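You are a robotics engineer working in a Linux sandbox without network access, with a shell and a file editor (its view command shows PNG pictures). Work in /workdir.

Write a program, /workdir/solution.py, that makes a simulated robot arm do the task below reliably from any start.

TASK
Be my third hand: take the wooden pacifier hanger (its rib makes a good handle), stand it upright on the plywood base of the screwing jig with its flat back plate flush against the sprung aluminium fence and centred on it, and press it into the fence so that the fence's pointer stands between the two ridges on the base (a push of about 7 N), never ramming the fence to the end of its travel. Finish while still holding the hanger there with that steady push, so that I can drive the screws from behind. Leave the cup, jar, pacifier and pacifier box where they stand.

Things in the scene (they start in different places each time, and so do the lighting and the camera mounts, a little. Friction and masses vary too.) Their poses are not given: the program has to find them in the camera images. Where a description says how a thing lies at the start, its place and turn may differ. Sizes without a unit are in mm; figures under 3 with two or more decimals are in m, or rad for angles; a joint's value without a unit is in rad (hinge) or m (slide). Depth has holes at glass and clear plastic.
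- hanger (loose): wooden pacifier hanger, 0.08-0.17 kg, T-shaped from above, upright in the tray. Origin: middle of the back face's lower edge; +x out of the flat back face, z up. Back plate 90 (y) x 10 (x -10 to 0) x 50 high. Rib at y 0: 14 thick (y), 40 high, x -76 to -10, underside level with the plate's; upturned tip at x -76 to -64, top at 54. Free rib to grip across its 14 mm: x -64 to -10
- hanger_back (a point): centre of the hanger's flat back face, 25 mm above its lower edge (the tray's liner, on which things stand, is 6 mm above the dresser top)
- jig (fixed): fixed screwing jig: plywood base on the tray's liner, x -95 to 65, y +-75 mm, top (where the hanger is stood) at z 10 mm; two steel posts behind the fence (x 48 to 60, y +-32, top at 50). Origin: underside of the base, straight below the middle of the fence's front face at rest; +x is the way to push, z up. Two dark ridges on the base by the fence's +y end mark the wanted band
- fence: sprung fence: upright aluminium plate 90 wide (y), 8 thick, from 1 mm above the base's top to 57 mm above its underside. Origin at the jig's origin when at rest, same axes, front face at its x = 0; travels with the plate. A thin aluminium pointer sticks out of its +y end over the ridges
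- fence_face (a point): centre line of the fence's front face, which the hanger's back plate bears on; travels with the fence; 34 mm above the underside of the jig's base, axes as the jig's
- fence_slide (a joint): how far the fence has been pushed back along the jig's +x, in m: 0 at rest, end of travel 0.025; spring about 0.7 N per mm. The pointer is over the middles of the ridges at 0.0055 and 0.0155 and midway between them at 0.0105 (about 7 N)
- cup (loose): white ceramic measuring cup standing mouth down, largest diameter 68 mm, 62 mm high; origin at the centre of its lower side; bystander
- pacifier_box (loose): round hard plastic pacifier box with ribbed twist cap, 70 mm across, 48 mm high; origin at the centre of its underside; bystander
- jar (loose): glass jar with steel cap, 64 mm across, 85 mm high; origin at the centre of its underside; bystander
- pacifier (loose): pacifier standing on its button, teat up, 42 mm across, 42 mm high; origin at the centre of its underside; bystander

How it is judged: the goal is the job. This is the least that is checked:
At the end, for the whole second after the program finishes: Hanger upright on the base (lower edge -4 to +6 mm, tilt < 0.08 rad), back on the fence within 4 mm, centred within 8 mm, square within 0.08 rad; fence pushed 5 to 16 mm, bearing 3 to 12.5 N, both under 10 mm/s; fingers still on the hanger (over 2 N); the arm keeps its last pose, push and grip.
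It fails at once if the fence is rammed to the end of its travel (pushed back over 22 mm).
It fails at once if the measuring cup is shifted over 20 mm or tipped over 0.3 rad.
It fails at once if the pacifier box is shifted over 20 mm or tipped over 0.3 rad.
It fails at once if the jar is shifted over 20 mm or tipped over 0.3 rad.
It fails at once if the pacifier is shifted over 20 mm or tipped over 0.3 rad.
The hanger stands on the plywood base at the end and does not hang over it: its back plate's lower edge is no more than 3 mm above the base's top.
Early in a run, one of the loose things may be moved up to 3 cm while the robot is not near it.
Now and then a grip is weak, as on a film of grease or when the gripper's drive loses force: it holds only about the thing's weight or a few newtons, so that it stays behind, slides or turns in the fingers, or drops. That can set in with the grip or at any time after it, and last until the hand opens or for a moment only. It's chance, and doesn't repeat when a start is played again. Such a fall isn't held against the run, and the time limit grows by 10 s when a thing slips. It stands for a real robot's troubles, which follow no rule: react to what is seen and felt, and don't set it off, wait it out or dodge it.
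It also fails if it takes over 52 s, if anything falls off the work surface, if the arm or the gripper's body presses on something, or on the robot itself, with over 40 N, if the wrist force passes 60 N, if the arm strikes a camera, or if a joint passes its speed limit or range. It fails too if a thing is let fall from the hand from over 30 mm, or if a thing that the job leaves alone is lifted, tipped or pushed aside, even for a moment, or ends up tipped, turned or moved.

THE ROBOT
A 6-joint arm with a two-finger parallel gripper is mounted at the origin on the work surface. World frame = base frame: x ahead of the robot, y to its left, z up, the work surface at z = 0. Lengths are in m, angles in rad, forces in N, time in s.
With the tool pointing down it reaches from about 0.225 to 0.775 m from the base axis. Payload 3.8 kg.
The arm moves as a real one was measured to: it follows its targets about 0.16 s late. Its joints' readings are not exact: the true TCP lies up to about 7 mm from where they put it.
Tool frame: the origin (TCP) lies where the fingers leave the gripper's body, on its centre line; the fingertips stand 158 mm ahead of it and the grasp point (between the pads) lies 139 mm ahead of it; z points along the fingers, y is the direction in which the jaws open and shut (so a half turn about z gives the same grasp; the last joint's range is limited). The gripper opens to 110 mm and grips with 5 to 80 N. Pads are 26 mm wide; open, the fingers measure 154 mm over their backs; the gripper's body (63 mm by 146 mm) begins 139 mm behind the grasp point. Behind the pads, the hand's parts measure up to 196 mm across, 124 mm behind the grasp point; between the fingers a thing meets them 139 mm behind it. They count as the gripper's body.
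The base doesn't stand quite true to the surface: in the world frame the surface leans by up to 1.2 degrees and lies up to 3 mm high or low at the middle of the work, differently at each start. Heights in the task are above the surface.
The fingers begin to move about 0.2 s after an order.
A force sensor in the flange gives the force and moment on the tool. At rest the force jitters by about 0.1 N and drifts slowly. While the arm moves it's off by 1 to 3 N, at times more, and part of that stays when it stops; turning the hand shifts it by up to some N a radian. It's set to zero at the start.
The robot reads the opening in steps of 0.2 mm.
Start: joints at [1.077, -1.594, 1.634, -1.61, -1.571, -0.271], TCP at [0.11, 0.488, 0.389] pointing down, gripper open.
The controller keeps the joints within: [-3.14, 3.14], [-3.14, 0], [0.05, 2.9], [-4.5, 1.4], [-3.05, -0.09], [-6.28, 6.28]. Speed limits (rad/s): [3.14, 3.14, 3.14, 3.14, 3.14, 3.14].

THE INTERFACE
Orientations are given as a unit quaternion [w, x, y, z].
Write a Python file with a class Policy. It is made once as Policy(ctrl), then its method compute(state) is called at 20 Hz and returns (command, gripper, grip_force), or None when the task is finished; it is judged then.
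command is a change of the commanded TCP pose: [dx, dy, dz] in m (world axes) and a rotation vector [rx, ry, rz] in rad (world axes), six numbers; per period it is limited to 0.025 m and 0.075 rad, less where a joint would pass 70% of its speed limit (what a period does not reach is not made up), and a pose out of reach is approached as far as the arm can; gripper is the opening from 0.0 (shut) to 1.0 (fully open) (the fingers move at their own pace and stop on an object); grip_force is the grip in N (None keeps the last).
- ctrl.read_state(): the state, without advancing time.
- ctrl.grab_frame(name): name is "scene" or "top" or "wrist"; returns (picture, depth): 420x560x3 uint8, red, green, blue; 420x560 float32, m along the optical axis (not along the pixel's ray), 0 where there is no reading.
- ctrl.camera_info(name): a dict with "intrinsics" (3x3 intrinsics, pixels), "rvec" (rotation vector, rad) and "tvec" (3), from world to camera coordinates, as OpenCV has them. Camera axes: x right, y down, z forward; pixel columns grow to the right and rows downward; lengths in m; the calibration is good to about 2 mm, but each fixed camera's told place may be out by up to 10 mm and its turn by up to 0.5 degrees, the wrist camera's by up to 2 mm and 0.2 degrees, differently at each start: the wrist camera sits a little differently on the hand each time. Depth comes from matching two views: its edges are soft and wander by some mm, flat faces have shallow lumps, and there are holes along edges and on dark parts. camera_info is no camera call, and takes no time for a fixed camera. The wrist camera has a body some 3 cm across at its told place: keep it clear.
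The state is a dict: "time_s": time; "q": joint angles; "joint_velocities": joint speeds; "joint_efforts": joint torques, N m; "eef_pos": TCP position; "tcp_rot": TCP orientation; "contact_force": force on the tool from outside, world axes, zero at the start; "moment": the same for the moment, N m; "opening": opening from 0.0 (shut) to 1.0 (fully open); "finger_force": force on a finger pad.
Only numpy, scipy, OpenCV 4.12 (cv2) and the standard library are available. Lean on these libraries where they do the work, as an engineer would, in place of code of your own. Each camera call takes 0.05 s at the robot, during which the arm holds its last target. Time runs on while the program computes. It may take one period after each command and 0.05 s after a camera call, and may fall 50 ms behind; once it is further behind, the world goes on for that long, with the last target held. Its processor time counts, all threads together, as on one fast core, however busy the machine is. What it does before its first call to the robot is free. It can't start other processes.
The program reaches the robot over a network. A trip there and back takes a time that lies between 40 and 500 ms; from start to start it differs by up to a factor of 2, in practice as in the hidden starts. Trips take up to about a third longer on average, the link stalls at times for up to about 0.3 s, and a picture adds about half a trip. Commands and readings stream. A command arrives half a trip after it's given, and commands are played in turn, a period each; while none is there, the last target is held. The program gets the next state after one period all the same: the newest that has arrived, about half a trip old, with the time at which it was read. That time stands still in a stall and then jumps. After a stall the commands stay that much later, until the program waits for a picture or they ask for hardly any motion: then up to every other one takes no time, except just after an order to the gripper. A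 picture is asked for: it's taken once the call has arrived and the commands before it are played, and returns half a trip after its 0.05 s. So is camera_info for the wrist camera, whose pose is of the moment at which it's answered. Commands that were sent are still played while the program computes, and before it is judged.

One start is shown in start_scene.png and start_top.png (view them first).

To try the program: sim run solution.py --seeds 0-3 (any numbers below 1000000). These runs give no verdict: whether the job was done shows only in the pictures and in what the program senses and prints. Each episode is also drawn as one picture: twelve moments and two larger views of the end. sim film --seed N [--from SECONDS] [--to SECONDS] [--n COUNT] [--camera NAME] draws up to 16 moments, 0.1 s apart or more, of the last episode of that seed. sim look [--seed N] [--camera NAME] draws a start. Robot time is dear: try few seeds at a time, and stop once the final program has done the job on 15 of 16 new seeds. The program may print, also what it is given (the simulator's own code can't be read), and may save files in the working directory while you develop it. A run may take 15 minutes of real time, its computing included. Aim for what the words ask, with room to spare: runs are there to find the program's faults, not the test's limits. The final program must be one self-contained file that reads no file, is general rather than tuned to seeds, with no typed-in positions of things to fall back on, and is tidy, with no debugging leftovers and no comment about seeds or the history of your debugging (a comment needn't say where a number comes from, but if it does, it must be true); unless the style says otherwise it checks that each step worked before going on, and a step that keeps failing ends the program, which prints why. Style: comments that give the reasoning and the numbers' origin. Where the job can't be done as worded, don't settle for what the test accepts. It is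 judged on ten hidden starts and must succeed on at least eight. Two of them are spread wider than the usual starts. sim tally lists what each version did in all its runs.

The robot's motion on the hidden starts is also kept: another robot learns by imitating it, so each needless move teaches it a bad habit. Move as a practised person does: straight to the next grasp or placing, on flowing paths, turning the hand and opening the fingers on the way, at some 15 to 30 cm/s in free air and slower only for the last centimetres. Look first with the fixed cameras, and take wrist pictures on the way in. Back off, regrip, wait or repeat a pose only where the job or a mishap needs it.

View /workdir/start_scene.png

View /workdir/start_top.png

```bash
cd /workdir; ls -la; sim --help; sim run --help; sim look --help; sim film --help; nproc; python3 -c "import cv2,scipy,numpy;print(cv2.__version__,scipy.__version__,numpy.__version__)"; python3 -c "import matplotlib"
```

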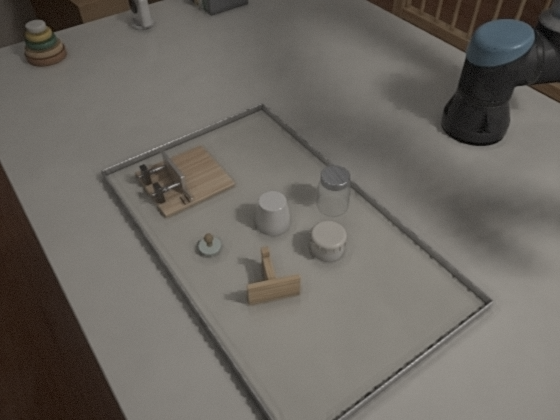

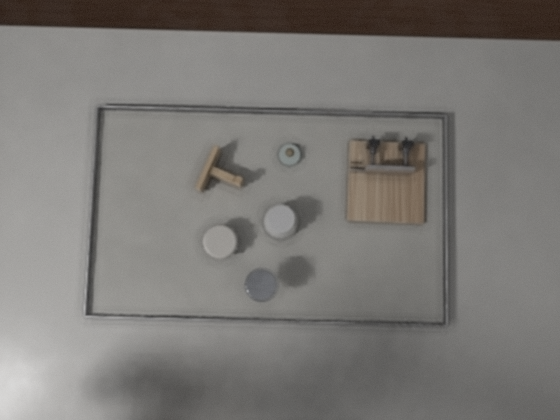

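```text
total 544
drwxr-xr-x  3 agent agent   4096 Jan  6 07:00 .
drwxr-xr-x 23 root  root    4096 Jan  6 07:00 ..
drwxr-xr-x  2 agent agent   4096 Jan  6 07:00 pics
-rw-r--r--  1 agent agent 286939 Jan  1  1970 start_scene.png
-rw-r--r--  1 agent agent 251389 Jan  1  1970 start_top.png
usage: sim [-h] {run,look,film,tally} ...

positional arguments:
  {run,look,film,tally}

options:
  -h, --help            show this help message and exit
usage: sim run [-h] [--seeds SEEDS] [--film] program

positional arguments:
  program

options:
  -h, --help     show this help message and exit
  --seeds SEEDS
  --film
usage: sim look [-h] [--seed SEED] [--camera CAMERA]

options:
  -h, --help       show this help message and exit
  --seed SEED
  --camera CAMERA
usage: sim film [-h] [--seed SEED] [--from START] [--to STOP] [--n N]
                [--camera CAMERA]

options:
  -h, --help       show this help message and exit
  --seed SEED
  --from START
  --to STOP
  --n N
  --camera CAMERA
4
4.12.0 1.16.1 2.3.5
Traceback (most recent call last):
  File "<string>", line 1, in <module>
    import matplotlib
ModuleNotFoundError: No module named 'matplotlib'
```

```bash
cd /workdir; mkdir -p dev data; cat > dev/probe.py <<'E'
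import numpy as np, pickle, time, os
class Policy:
    def __init__(s, ctrl):
        s.c=ctrl
        d={}
        st=ctrl.read_state(); print(st)
        for n in ['top','scene','wrist']:
            d[n]=(ctrl.grab_frame(n), ctrl.camera_info(n)); print(n,d[n][1], ctrl.read_state()['time_s'])
        d['state']=st
        k=len([f for f in os.listdir('/workdir/data') if f.startswith('p')])
        pickle.dump(d,open('/workdir/data/p%d_%d.pkl'%(k,os.getpid()),'wb'))
    def compute(s,st):
        print(st['time_s'])
        return None
E
sim run dev/probe.py --seeds 0-5; ls data pics
```

```text
seed 0: ran (2.03 s)
  peaks (forces smoothed over 0.04 s; joint_speed as a share of its limit): {'wrist_N': 0.02, 'joint_speed': 0.0}
  printed:
    {'time_s': 0.0, 'q': array([ 1.0767  , -1.594308,  1.633812, -1.610304, -1.5708  , -0.271308]), 'joint_velocities': array([ 5.67377706e-04, -4.89081216e-04, -6.10463207e-04,  3.57178776e-04,
           -1.87605930e-04,  3.52992112e-05]), 'joint_efforts': array([ 3.53464475e-02, -2.37635997e+01, -2.45657941e+01, -2.83763943e+00,
           -2.06282589e-02,  7.58005279e-03]), 'eef_pos': array([0.11046848, 0.48763778, 0.38890136]), 'tcp_rot': array([ 2.40945336e-06, -6.24119423e-01,  7.81328962e-01, -9.69923897e-07]), 'contact_force': array([0., 0., 0.]), 'moment': array([-8.13700870e-05, -1.14490312e-03,  6.92563804e-04]), 'finger_force': 0.0, 'opening': 0.9995746606334841}
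    top {'intrinsics': array([[619.04450797,   0.        , 282.62157782],
           [  0.        , 619.04450797, 207.6610624 ],
           [  0.        ,   0.        ,   1.        ]]), 'rvec': array([ 2.14514653, -2.16830124,  0.11721629]), 'tvec': array([-0.01562598,  0.58057957,  1.13591502])} 0.15
    scene {'intrinsics': array([[498.85945836,   0.        , 278.00429388],
           [  0.        , 498.85945836, 207.75530867],
           [  0.        ,   0.        ,   1.        ]]), 'rvec': array([ 0.79512354,  2.63549033, -0.9769823 ]), 'tvec': array([ 0.46532157, -0.19007151,  1.20210339])} 0.3833
    wrist {'intrinsics': array([[446.48078771,   0.        , 281.4669331 ],
           [  0.        , 446.48078771, 209.83540775],
           [  0.        ,   0.        ,   1.        ]]), 'rvec': array([-2.87545117,  0.32060884,  0.0403652 ]), 'tvec': array([-0.02458709,  0.45118527,  0.58329105])} 0.6833
    0.6833
seed 1: ran (1.92 s)
  peaks (forces smoothed over 0.04 s; joint_speed as a share of its limit): {'wrist_N': 0.05, 'joint_speed': 0.0}
  printed:
    {'time_s': 0.0, 'q': array([ 1.0767  , -1.594296,  1.6338  , -1.610304, -1.5708  , -0.271296]), 'joint_velocities': array([-5.55044219e-05,  1.04611042e-04, -4.89343076e-04, -1.40252120e-04,
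            1.55163347e-03,  7.24817637e-04]), 'joint_efforts': array([-4.68489949e-01, -2.29941253e+01, -2.46153586e+01, -2.88239701e+00,
           -2.20469771e-02,  1.77174604e-02]), 'eef_pos': array([0.1104709 , 0.48764227, 0.38890148]), 'tcp_rot': array([ 2.40945918e-06, -6.24114735e-01,  7.81332706e-01, -9.69909441e-07]), 'contact_force': array([0., 0., 0.]), 'moment': array([0.01327008, 0.00884621, 0.00500031]), 'finger_force': 0.0, 'opening': 0.9995746606334841}
    top {'intrinsics': array([[619.04450797,   0.        , 282.62157782],
           [  0.        , 619.04450797, 207.6610624 ],
           [  0.        ,   0.        ,   1.        ]]), 'rvec': array([ 2.14082797, -2.1845893 ,  0.11632519]), 'tvec': array([0.00951254, 0.57193466, 1.15718626])} 0.1333
    scene {'intrinsics': array([[498.85945836,   0.        , 278.00429388],
           [  0.        , 498.85945836, 207.75530867],
           [  0.        ,   0.        ,   1.        ]]), 'rvec': array([ 0.82620153,  2.5993885 , -0.99548194]), 'tvec': array([ 0.45654338, -0.21237133,  1.17384318])} 0.3167
    wrist {'intrinsics': array([[446.48078771,   0.        , 281.4669331 ],
           [  0.        , 446.48078771, 209.83540775],
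           [  0.        ,   0.        ,   1.        ]]), 'rvec': array([-2.87545141,  0.32060861,  0.04036498]), 'tvec': array([-0.02458984,  0.45118508,  0.583291  ])} 0.575
    0.575
seed 2: ran (1.93 s)
  peaks (forces smoothed over 0.04 s; joint_speed as a share of its limit): {'wrist_N': 0.03, 'joint_speed': 0.0}
  printed:
    {'time_s': 0.0, 'q': array([ 1.076712, -1.594296,  1.6338  , -1.610304, -1.5708  , -0.271296]), 'joint_velocities': array([-1.33474280e-05, -2.38235352e-04, -8.49928918e-05,  5.83249776e-04,
            2.02408234e-04, -5.00813113e-04]), 'joint_efforts': array([ 1.58661730e-01, -2.39871516e+01, -2.45519597e+01, -2.82685821e+00,
           -1.31681499e-02, -1.37305766e-02]), 'eef_pos': array([0.11046505, 0.4876436 , 0.38890148]), 'tcp_rot': array([ 2.40946500e-06, -6.24119423e-01,  7.81328962e-01, -9.69894984e-07]), 'contact_force': array([0., 0., 0.]), 'moment': array([-0.00020371,  0.00192785,  0.00145378]), 'finger_force': 0.0, 'opening': 0.9995746606334841}
    top {'intrinsics': array([[619.04450797,   0.        , 282.62157782],
           [  0.        , 619.04450797, 207.6610624 ],
           [  0.        ,   0.        ,   1.        ]]), 'rvec': array([ 2.17601385, -2.14454466,  0.15014446]), 'tvec': array([-0.02824825,  0.58293246,  1.15491502])} 0.1333
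    scene {'intrinsics': array([[498.85945836,   0.        , 278.00429388],
           [  0.        , 498.85945836, 207.75530867],
           [  0.        ,   0.        ,   1.        ]]), 'rvec': array([ 0.8286184 ,  2.63137237, -1.0093481 ]), 'tvec': array([ 0.48214493, -0.21023849,  1.19512331])} 0.3167
    wrist {'intrinsics': array([[446.48078771,   0.        , 281.4669331 ],
           [  0.        , 446.48078771, 209.83540775],
           [  0.        ,   0.        ,   1.        ]]), 'rvec': array([-2.87545146,  0.32060854,  0.04036504]), 'tvec': array([-0.0245949 ,  0.45118587,  0.58329218])} 0.5917
    0.5917
seed 3: ran (1.89 s)
  peaks (forces smoothed over 0.04 s; joint_speed as a share of its limit): {'wrist_N': 0.02, 'joint_speed': 0.0}
  printed:
    {'time_s': 0.0, 'q': array([ 1.0767  , -1.594296,  1.6338  , -1.610304, -1.570788, -0.271296]), 'joint_velocities': array([-2.27895201e-04,  2.95452459e-04,  5.80940281e-05, -4.83340871e-05,
           -2.72129382e-04, -2.51541034e-04]), 'joint_efforts': array([ 5.73619328e-01, -2.40333173e+01, -2.45520965e+01, -2.80422407e+00,
            4.33447376e-02, -2.68185374e-03]), 'eef_pos': array([0.11046896, 0.48764331, 0.38890148]), 'tcp_rot': array([ 5.80254333e-08, -6.24114735e-01,  7.81332706e-01,  4.55012311e-06]), 'contact_force': array([0., 0., 0.]), 'moment': array([-0.0104468 ,  0.00163626,  0.00796386]), 'finger_force': 0.0, 'opening': 0.9995746606334841}
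    top {'intrinsics': array([[619.04450797,   0.        , 282.62157782],
           [  0.        , 619.04450797, 207.6610624 ],
           [  0.        ,   0.        ,   1.        ]]), 'rvec': array([ 2.18248384, -2.13278404,  0.10803131]), 'tvec': array([-0.01119429,  0.55711833,  1.16107065])} 0.125
    scene {'intrinsics': array([[498.85945836,   0.        , 278.00429388],
           [  0.        , 498.85945836, 207.75530867],
           [  0.        ,   0.        ,   1.        ]]), 'rvec': array([ 0.83852897,  2.64355969, -1.00278521]), 'tvec': array([ 0.4840222 , -0.21483281,  1.18158803])} 0.3
    wrist {'intrinsics': array([[446.48078771,   0.        , 281.4669331 ],
           [  0.        , 446.48078771, 209.83540775],
           [  0.        ,   0.        ,   1.        ]]), 'rvec': array([-2.87545116,  0.32060871,  0.04036501]), 'tvec': array([-0.02458948,  0.45118484,  0.58329087])} 0.55
    0.55
seed 4: ran (2.02 s)
  peaks (forces smoothed over 0.04 s; joint_speed as a share of its limit): {'wrist_N': 0.03, 'joint_speed': 0.0}
  printed:
    {'time_s': 0.0, 'q': array([ 1.0767  , -1.594296,  1.6338  , -1.610292, -1.5708  , -0.271296]), 'joint_velocities': array([-3.58587917e-04, -7.39004363e-05, -2.06636958e-04, -1.05801907e-04,
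           -4.38764343e-04,  3.12077080e-04]), 'joint_efforts': array([-3.48549485e-01, -2.30331095e+01, -2.46319472e+01, -2.87768270e+00,
           -4.45727097e-02, -1.04590690e-02]), 'eef_pos': array([0.11046985, 0.48764033, 0.38890028]), 'tcp_rot': array([-3.11057337e-06, -6.24114735e-01,  7.81332706e-01, -3.32134319e-06]), 'contact_force': array([0., 0., 0.]), 'moment': array([ 0.00185318, -0.00346606,  0.01621948]), 'finger_force': 0.0, 'opening': 0.9995746606334841}
    top {'intrinsics': array([[619.04450797,   0.        , 282.62157782],
           [  0.        , 619.04450797, 207.6610624 ],
           [  0.        ,   0.        ,   1.        ]]), 'rvec': array([ 2.1640274 , -2.14576021,  0.11443939]), 'tvec': array([-0.00547205,  0.57688597,  1.15770987])} 0.1583
    scene {'intrinsics': array([[498.85945836,   0.        , 278.00429388],
           [  0.        , 498.85945836, 207.75530867],
           [  0.        ,   0.        ,   1.        ]]), 'rvec': array([ 0.84528452,  2.58011914, -1.03297727]), 'tvec': array([ 0.4377208 , -0.19627845,  1.22697802])} 0.35
    wrist {'intrinsics': array([[446.48078771,   0.        , 281.4669331 ],
           [  0.        , 446.48078771, 209.83540775],
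           [  0.        ,   0.        ,   1.        ]]), 'rvec': array([-2.87545147,  0.32060863,  0.04036505]), 'tvec': array([-0.02458931,  0.45118504,  0.58329088])} 0.675
    0.675
seed 5: ran (1.82 s)
  peaks (forces smoothed over 0.04 s; joint_speed as a share of its limit): {'wrist_N': 0.03, 'joint_speed': 0.0}
  printed:
    {'time_s': 0.0, 'q': array([ 1.0767  , -1.594308,  1.6338  , -1.610304, -1.5708  , -0.271308]), 'joint_velocities': array([ 0.0001048 ,  0.00077103, -0.00036338, -0.00068045,  0.00032855,
            0.00032845]), 'joint_efforts': array([ 5.68473383e-02, -2.40835554e+01, -2.45702119e+01, -2.80755929e+00,
           -4.84190372e-02,  8.92027115e-03]), 'eef_pos': array([0.11046961, 0.48763988, 0.38890726]), 'tcp_rot': array([ 7.92950002e-06, -6.24119423e-01,  7.81328962e-01,  1.38147673e-06]), 'contact_force': array([0., 0., 0.]), 'moment': array([-0.01560948, -0.00549003, -0.00133171]), 'finger_force': 0.0, 'opening': 0.9995746606334841}
    top {'intrinsics': array([[619.04450797,   0.        , 282.62157782],
           [  0.        , 619.04450797, 207.6610624 ],
           [  0.        ,   0.        ,   1.        ]]), 'rvec': array([ 2.14289666, -2.18364268,  0.124222  ]), 'tvec': array([-0.00795456,  0.56655541,  1.14406994])} 0.1167
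    scene {'intrinsics': array([[498.85945836,   0.        , 278.00429388],
           [  0.        , 498.85945836, 207.75530867],
           [  0.        ,   0.        ,   1.        ]]), 'rvec': array([ 0.74408803,  2.64698884, -0.98931063]), 'tvec': array([ 0.50456112, -0.1695753 ,  1.17916057])} 0.2667
    wrist {'intrinsics': array([[446.48078771,   0.        , 281.4669331 ],
           [  0.        , 446.48078771, 209.83540775],
           [  0.        ,   0.        ,   1.        ]]), 'rvec': array([-2.87545139,  0.32060898,  0.04036522]), 'tvec': array([-0.02459307,  0.45118591,  0.583292  ])} 0.4917
    0.4917
6 run
data:
p0_871.pkl
p1_868.pkl
p2_870.pkl
p3_867.pkl
p4_1402.pkl
p5_1399.pkl

pics:
```

```bash
cd /workdir; cat > dev/view.py <<'E'
import pickle,glob,cv2,numpy as np
from scipy.spatial.transform import Rotation as Rot
fs=sorted(glob.glob('data/p*.pkl'))
def cloud(fr,info):
    im,d=fr;K=info['intrinsics'];R=Rot.from_rotvec(info['rvec']).as_matrix();t=info['tvec']
    v,u=np.mgrid[:420,:560]
    P=np.stack([(u-K[0,2])/K[0,0]*d,(v-K[1,2])/K[1,1]*d,d],-1)
    return (P-t)@R
rows=[]
for f in fs:
    d=pickle.load(open(f,'rb'));row=[]
    for n in ['top','scene']:
        W=cloud(*d[n]);z=cv2.applyColorMap(np.clip((W[...,2]+.02)/.11*255,0,255).astype('u1'),cv2.COLORMAP_TURBO);z[d[n][0][1]==0]=0
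        row+=[d[n][0][0][...,::-1],z]
    rows.append(np.hstack(row))
cv2.imwrite('pics/a.png',np.vstack(rows[:3]));cv2.imwrite('pics/b.png',np.vstack(rows[3:]))
cv2.imwrite('pics/w.png',d['wrist'][0][0][...,::-1])
for n in ['top','scene','wrist']:
    i=d[n][1];R=Rot.from_rotvec(i['rvec']).as_matrix();print(n,-R.T@i['tvec'],R)
st=d['state'];Rt=Rot.from_quat(st['tcp_rot'],scalar_first=True).as_matrix()
print(Rt.T@(-R.T@i['tvec']-st['eef_pos']),Rt.T@R.T)
E
python3 dev/view.py
```

View /workdir/pics/a.png

View /workdir/pics/b.png

View /workdir/pics/w.png

```text
top [ 0.43659041 -0.01542163  1.21748532] [[ 0.00915356 -0.99989251 -0.01145335]
 [-0.99300227 -0.00774066 -0.11784132]
 [ 0.11774     0.01245187 -0.99296639]]
scene [0.94200321 0.53549157 0.74931871] [[-0.80514091  0.59306874  0.00419209]
 [ 0.42631646  0.58364559 -0.69109486]
 [-0.41231346 -0.55464159 -0.72275191]]
wrist [0.15206927 0.56158133 0.45376445] [[ 9.75438724e-01 -2.20270939e-01 -9.89422592e-05]
 [-2.13421333e-01 -9.45217168e-01  2.47013847e-01]
 [-5.45034939e-02 -2.40925755e-01 -9.69011945e-01]]
[-0.08130465 -0.02423315 -0.06486487] [[-7.08103469e-04  9.69013914e-01  2.47005126e-01]
 [-9.99999744e-01 -7.10922909e-04 -7.77680092e-05]
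 [ 1.00243320e-04 -2.47005118e-01  9.69014170e-01]]
```

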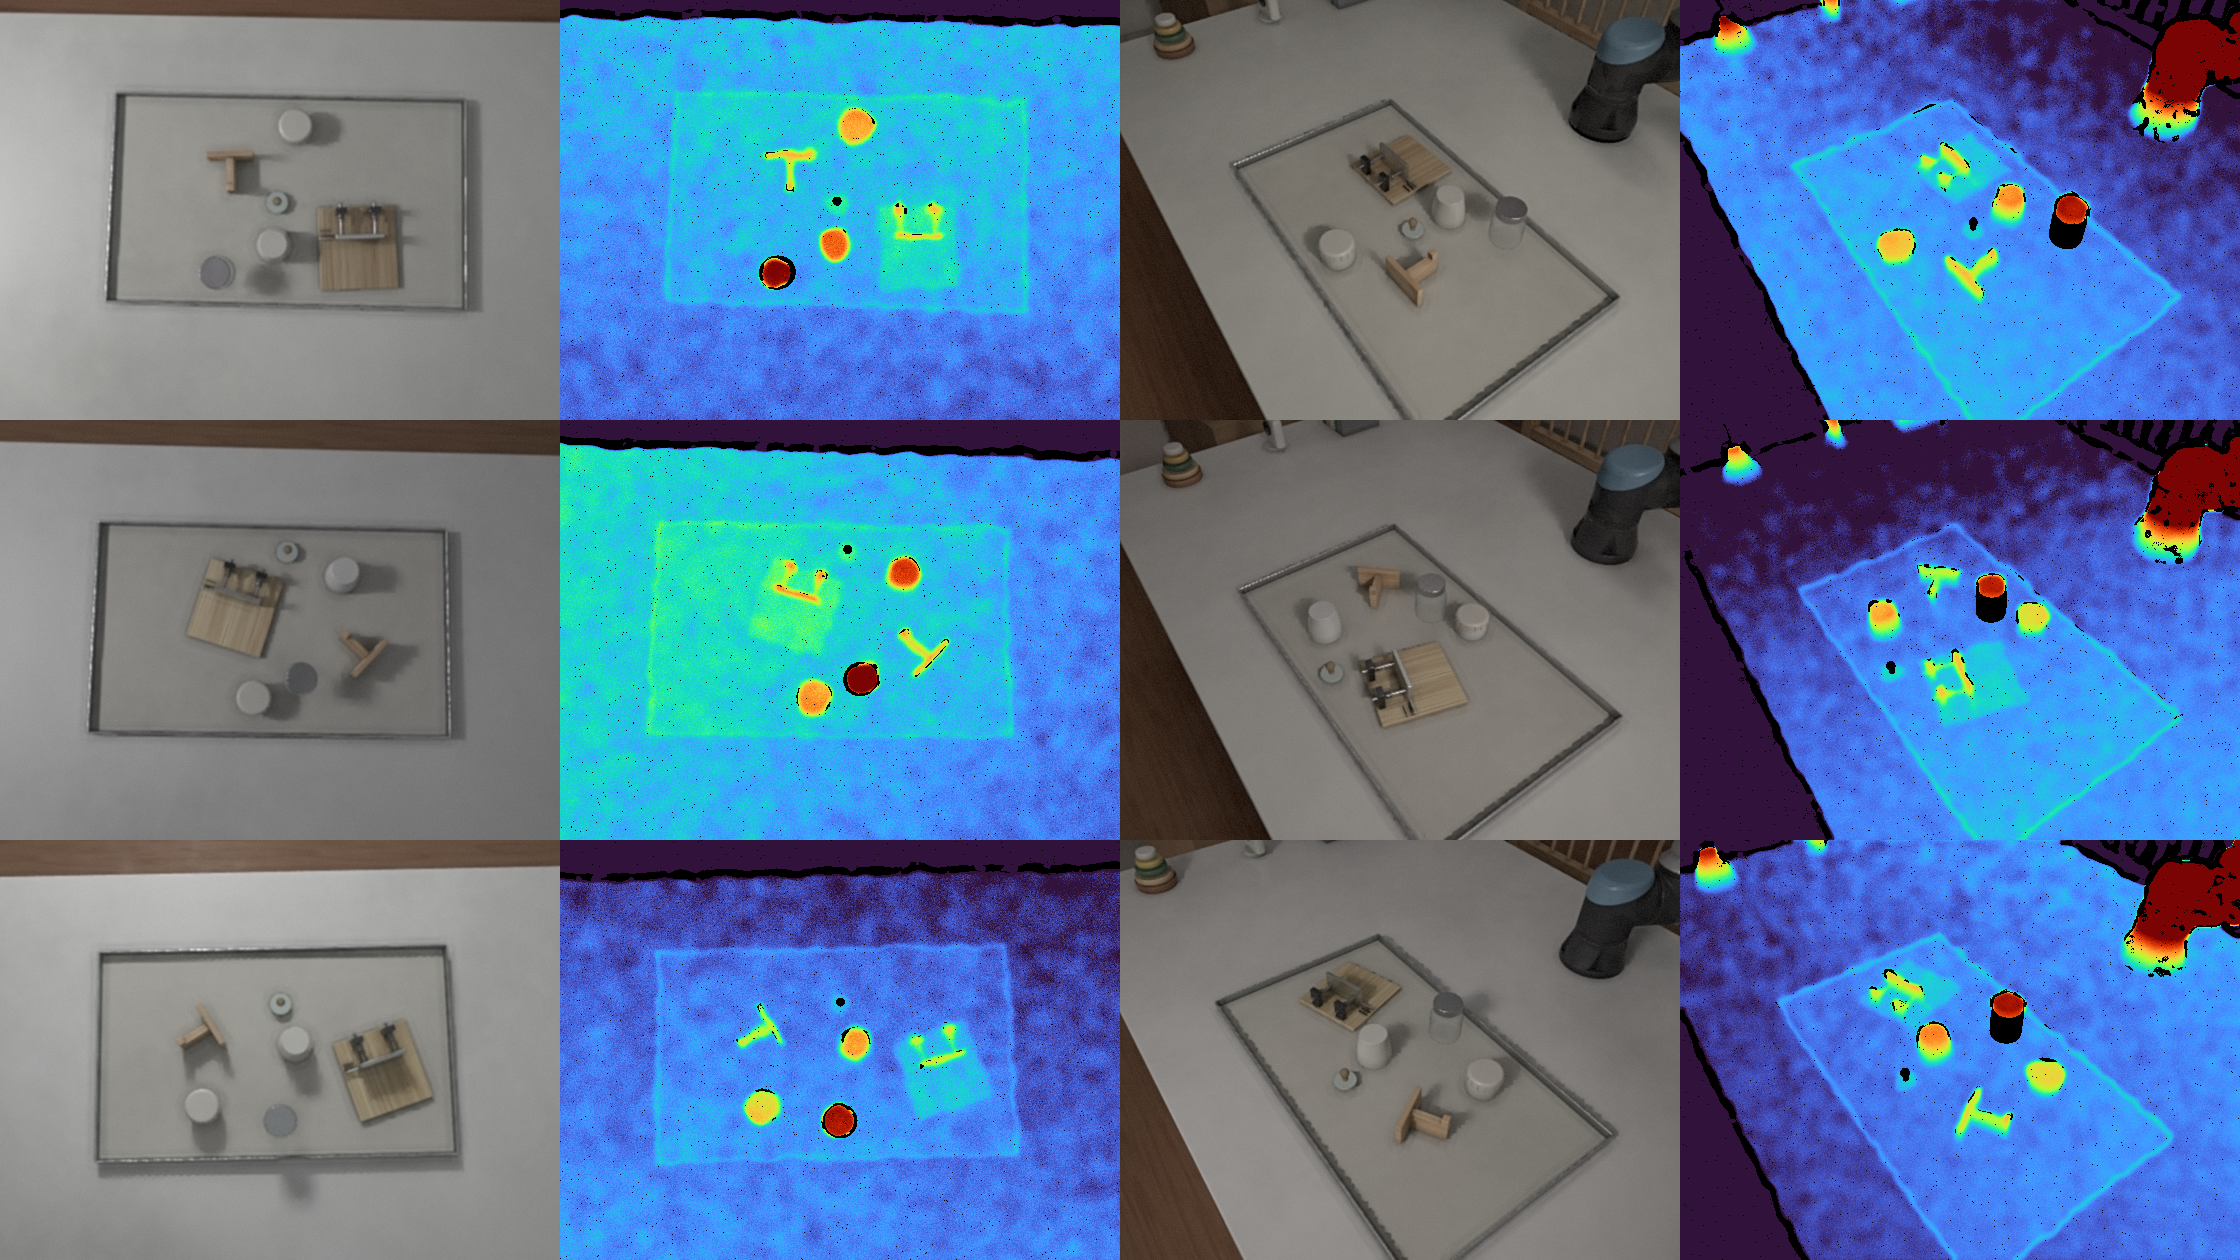

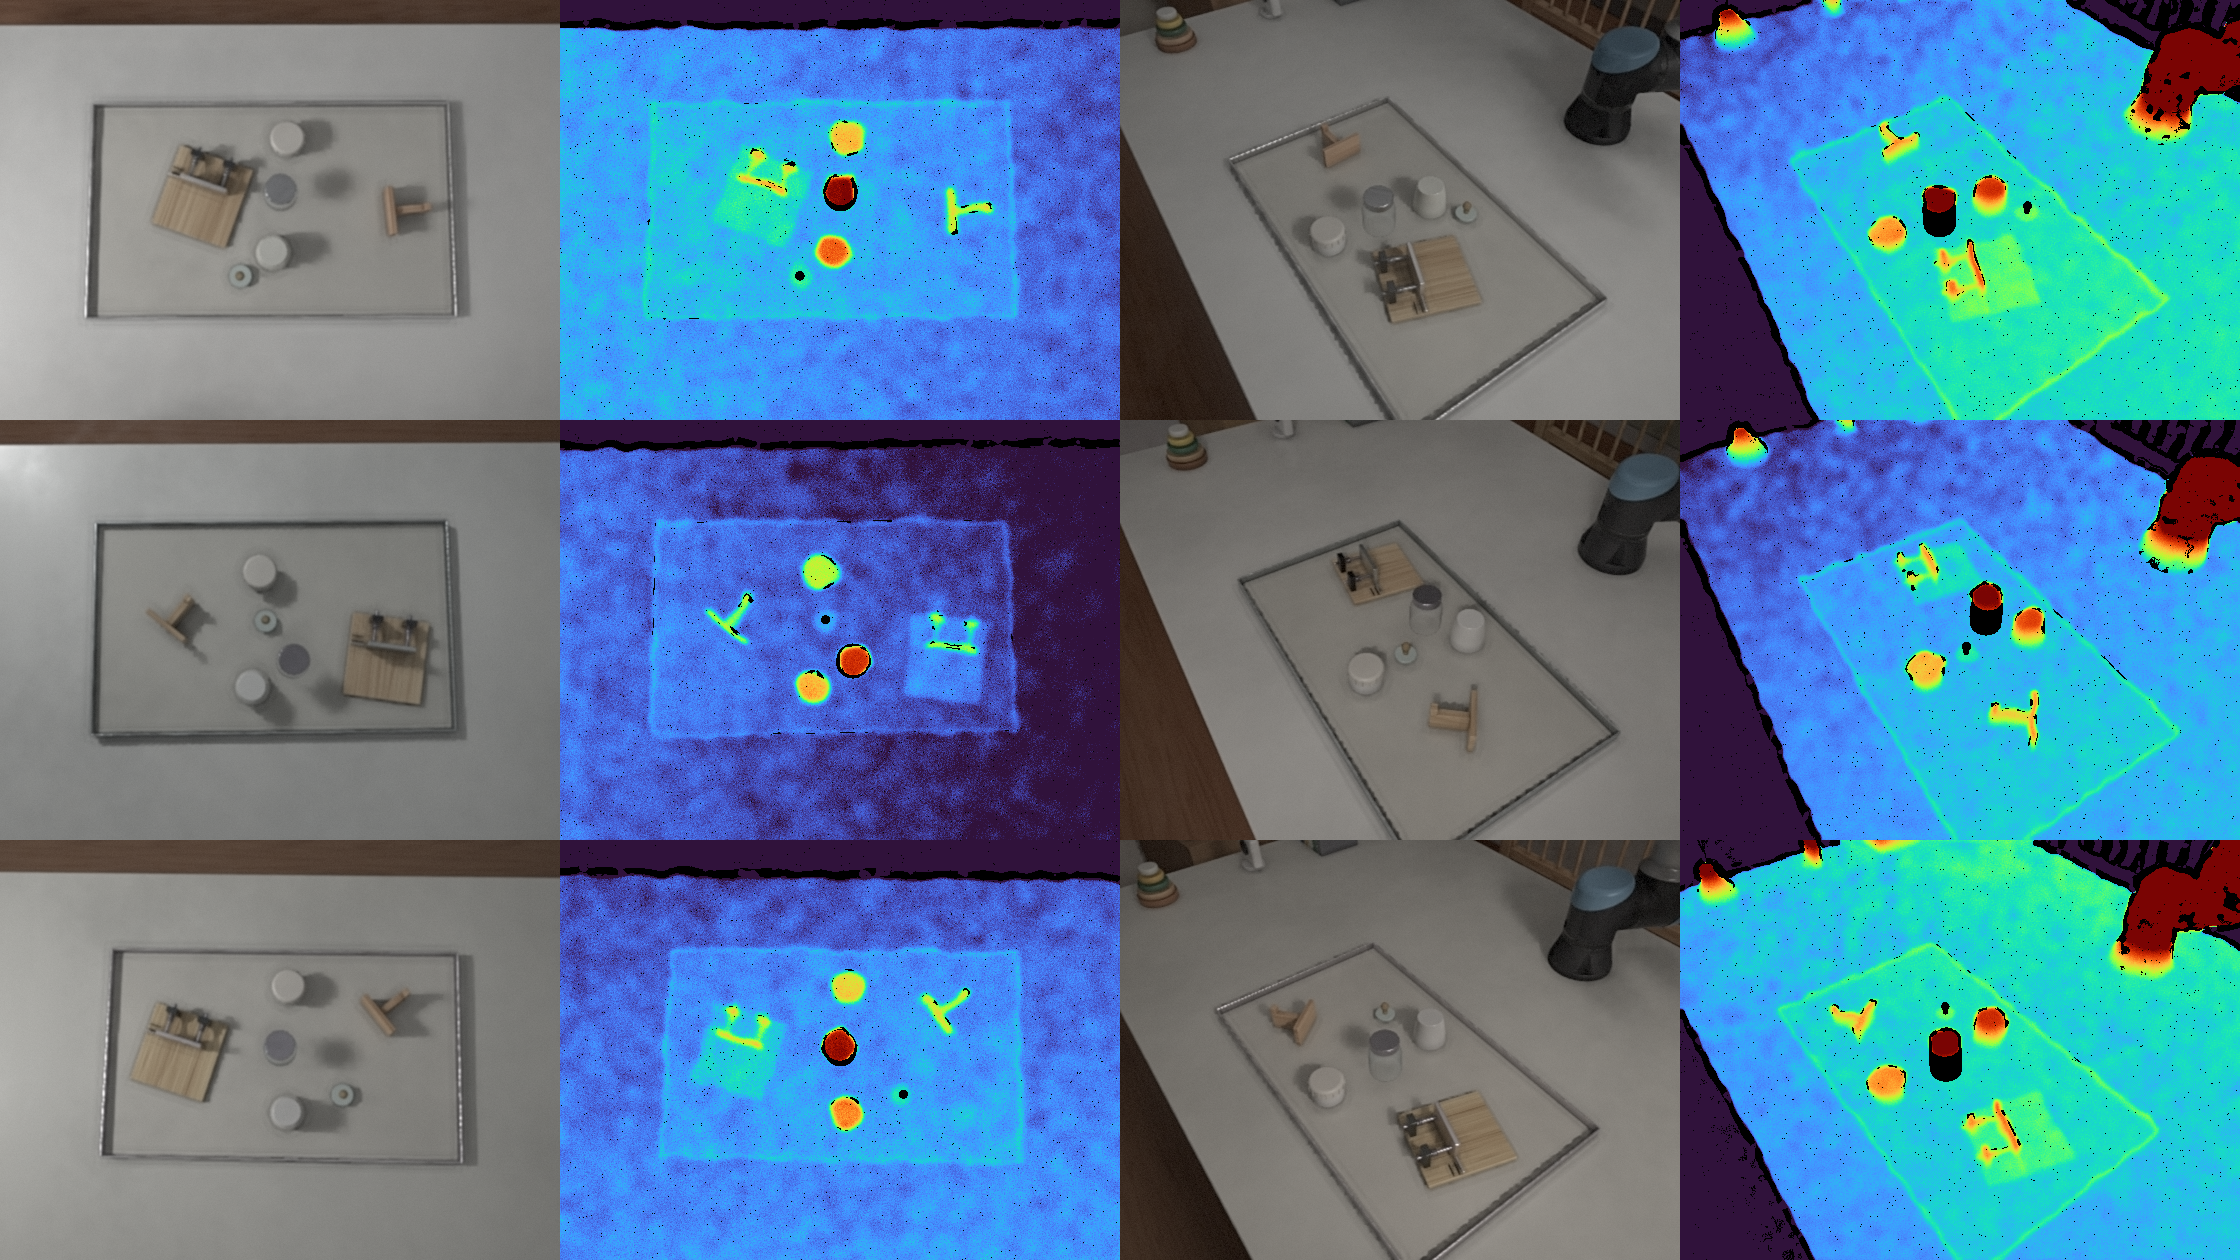

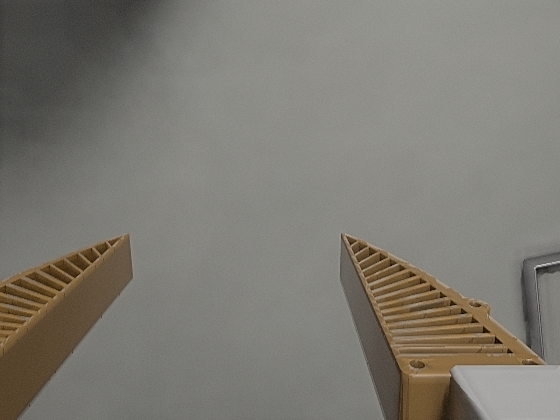

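```bash
cd /workdir; cat > dev/v2.py <<'E'
import pickle,glob,cv2,numpy as np
fs=sorted(glob.glob('data/p*.pkl'))
rows=[]
for f in fs:
    d=pickle.load(open(f,'rb'));im=d['top'][0][0][80:340,80:480].astype('f4')
    ref=np.median(im.reshape(-1,3),0);n=cv2.GaussianBlur(im,(0,0),.7)/ref
    c=(n[...,0]-n[...,2])/(n.sum(-1)/3+.05)
    print(ref,np.percentile(c,[50,80,90,95,97,99]))
    rows.append(np.hstack([np.clip(im*1.5,0,255).astype('u1')[...,::-1],cv2.applyColorMap(np.clip(c/.7*255,0,255).astype('u1'),cv2.COLORMAP_TURBO)]))
cv2.imwrite('pics/a.png',cv2.resize(np.hstack([np.vstack(rows[:3]),np.vstack(rows[3:])]),None,fx=1.3,fy=1.3))
E
python3 dev/v2.py
```

View /workdir/pics/a.png

```text
[135. 134. 130.] [0.00080443 0.00446934 0.01319223 0.20274775 0.24317748 0.26286825]
[118. 117. 114.] [-0.00089352  0.0038108   0.01280126  0.1806892   0.2053787   0.23478092]
[144. 143. 138.] [0.00131953 0.00507494 0.01177882 0.1864585  0.2279832  0.25429134]
[140. 138. 134.] [-0.00038939  0.00369386  0.01449095  0.20287198  0.23690622  0.26213863]
[124. 124. 120.] [-3.65379744e-03 -5.50427110e-05  5.56601561e-03  1.73318239e-01
  2.12299999e-01  2.33179218e-01]
[132. 130. 125.] [-0.0087455  -0.00521453  0.00355638  0.18229014  0.22676805  0.25057683]
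```

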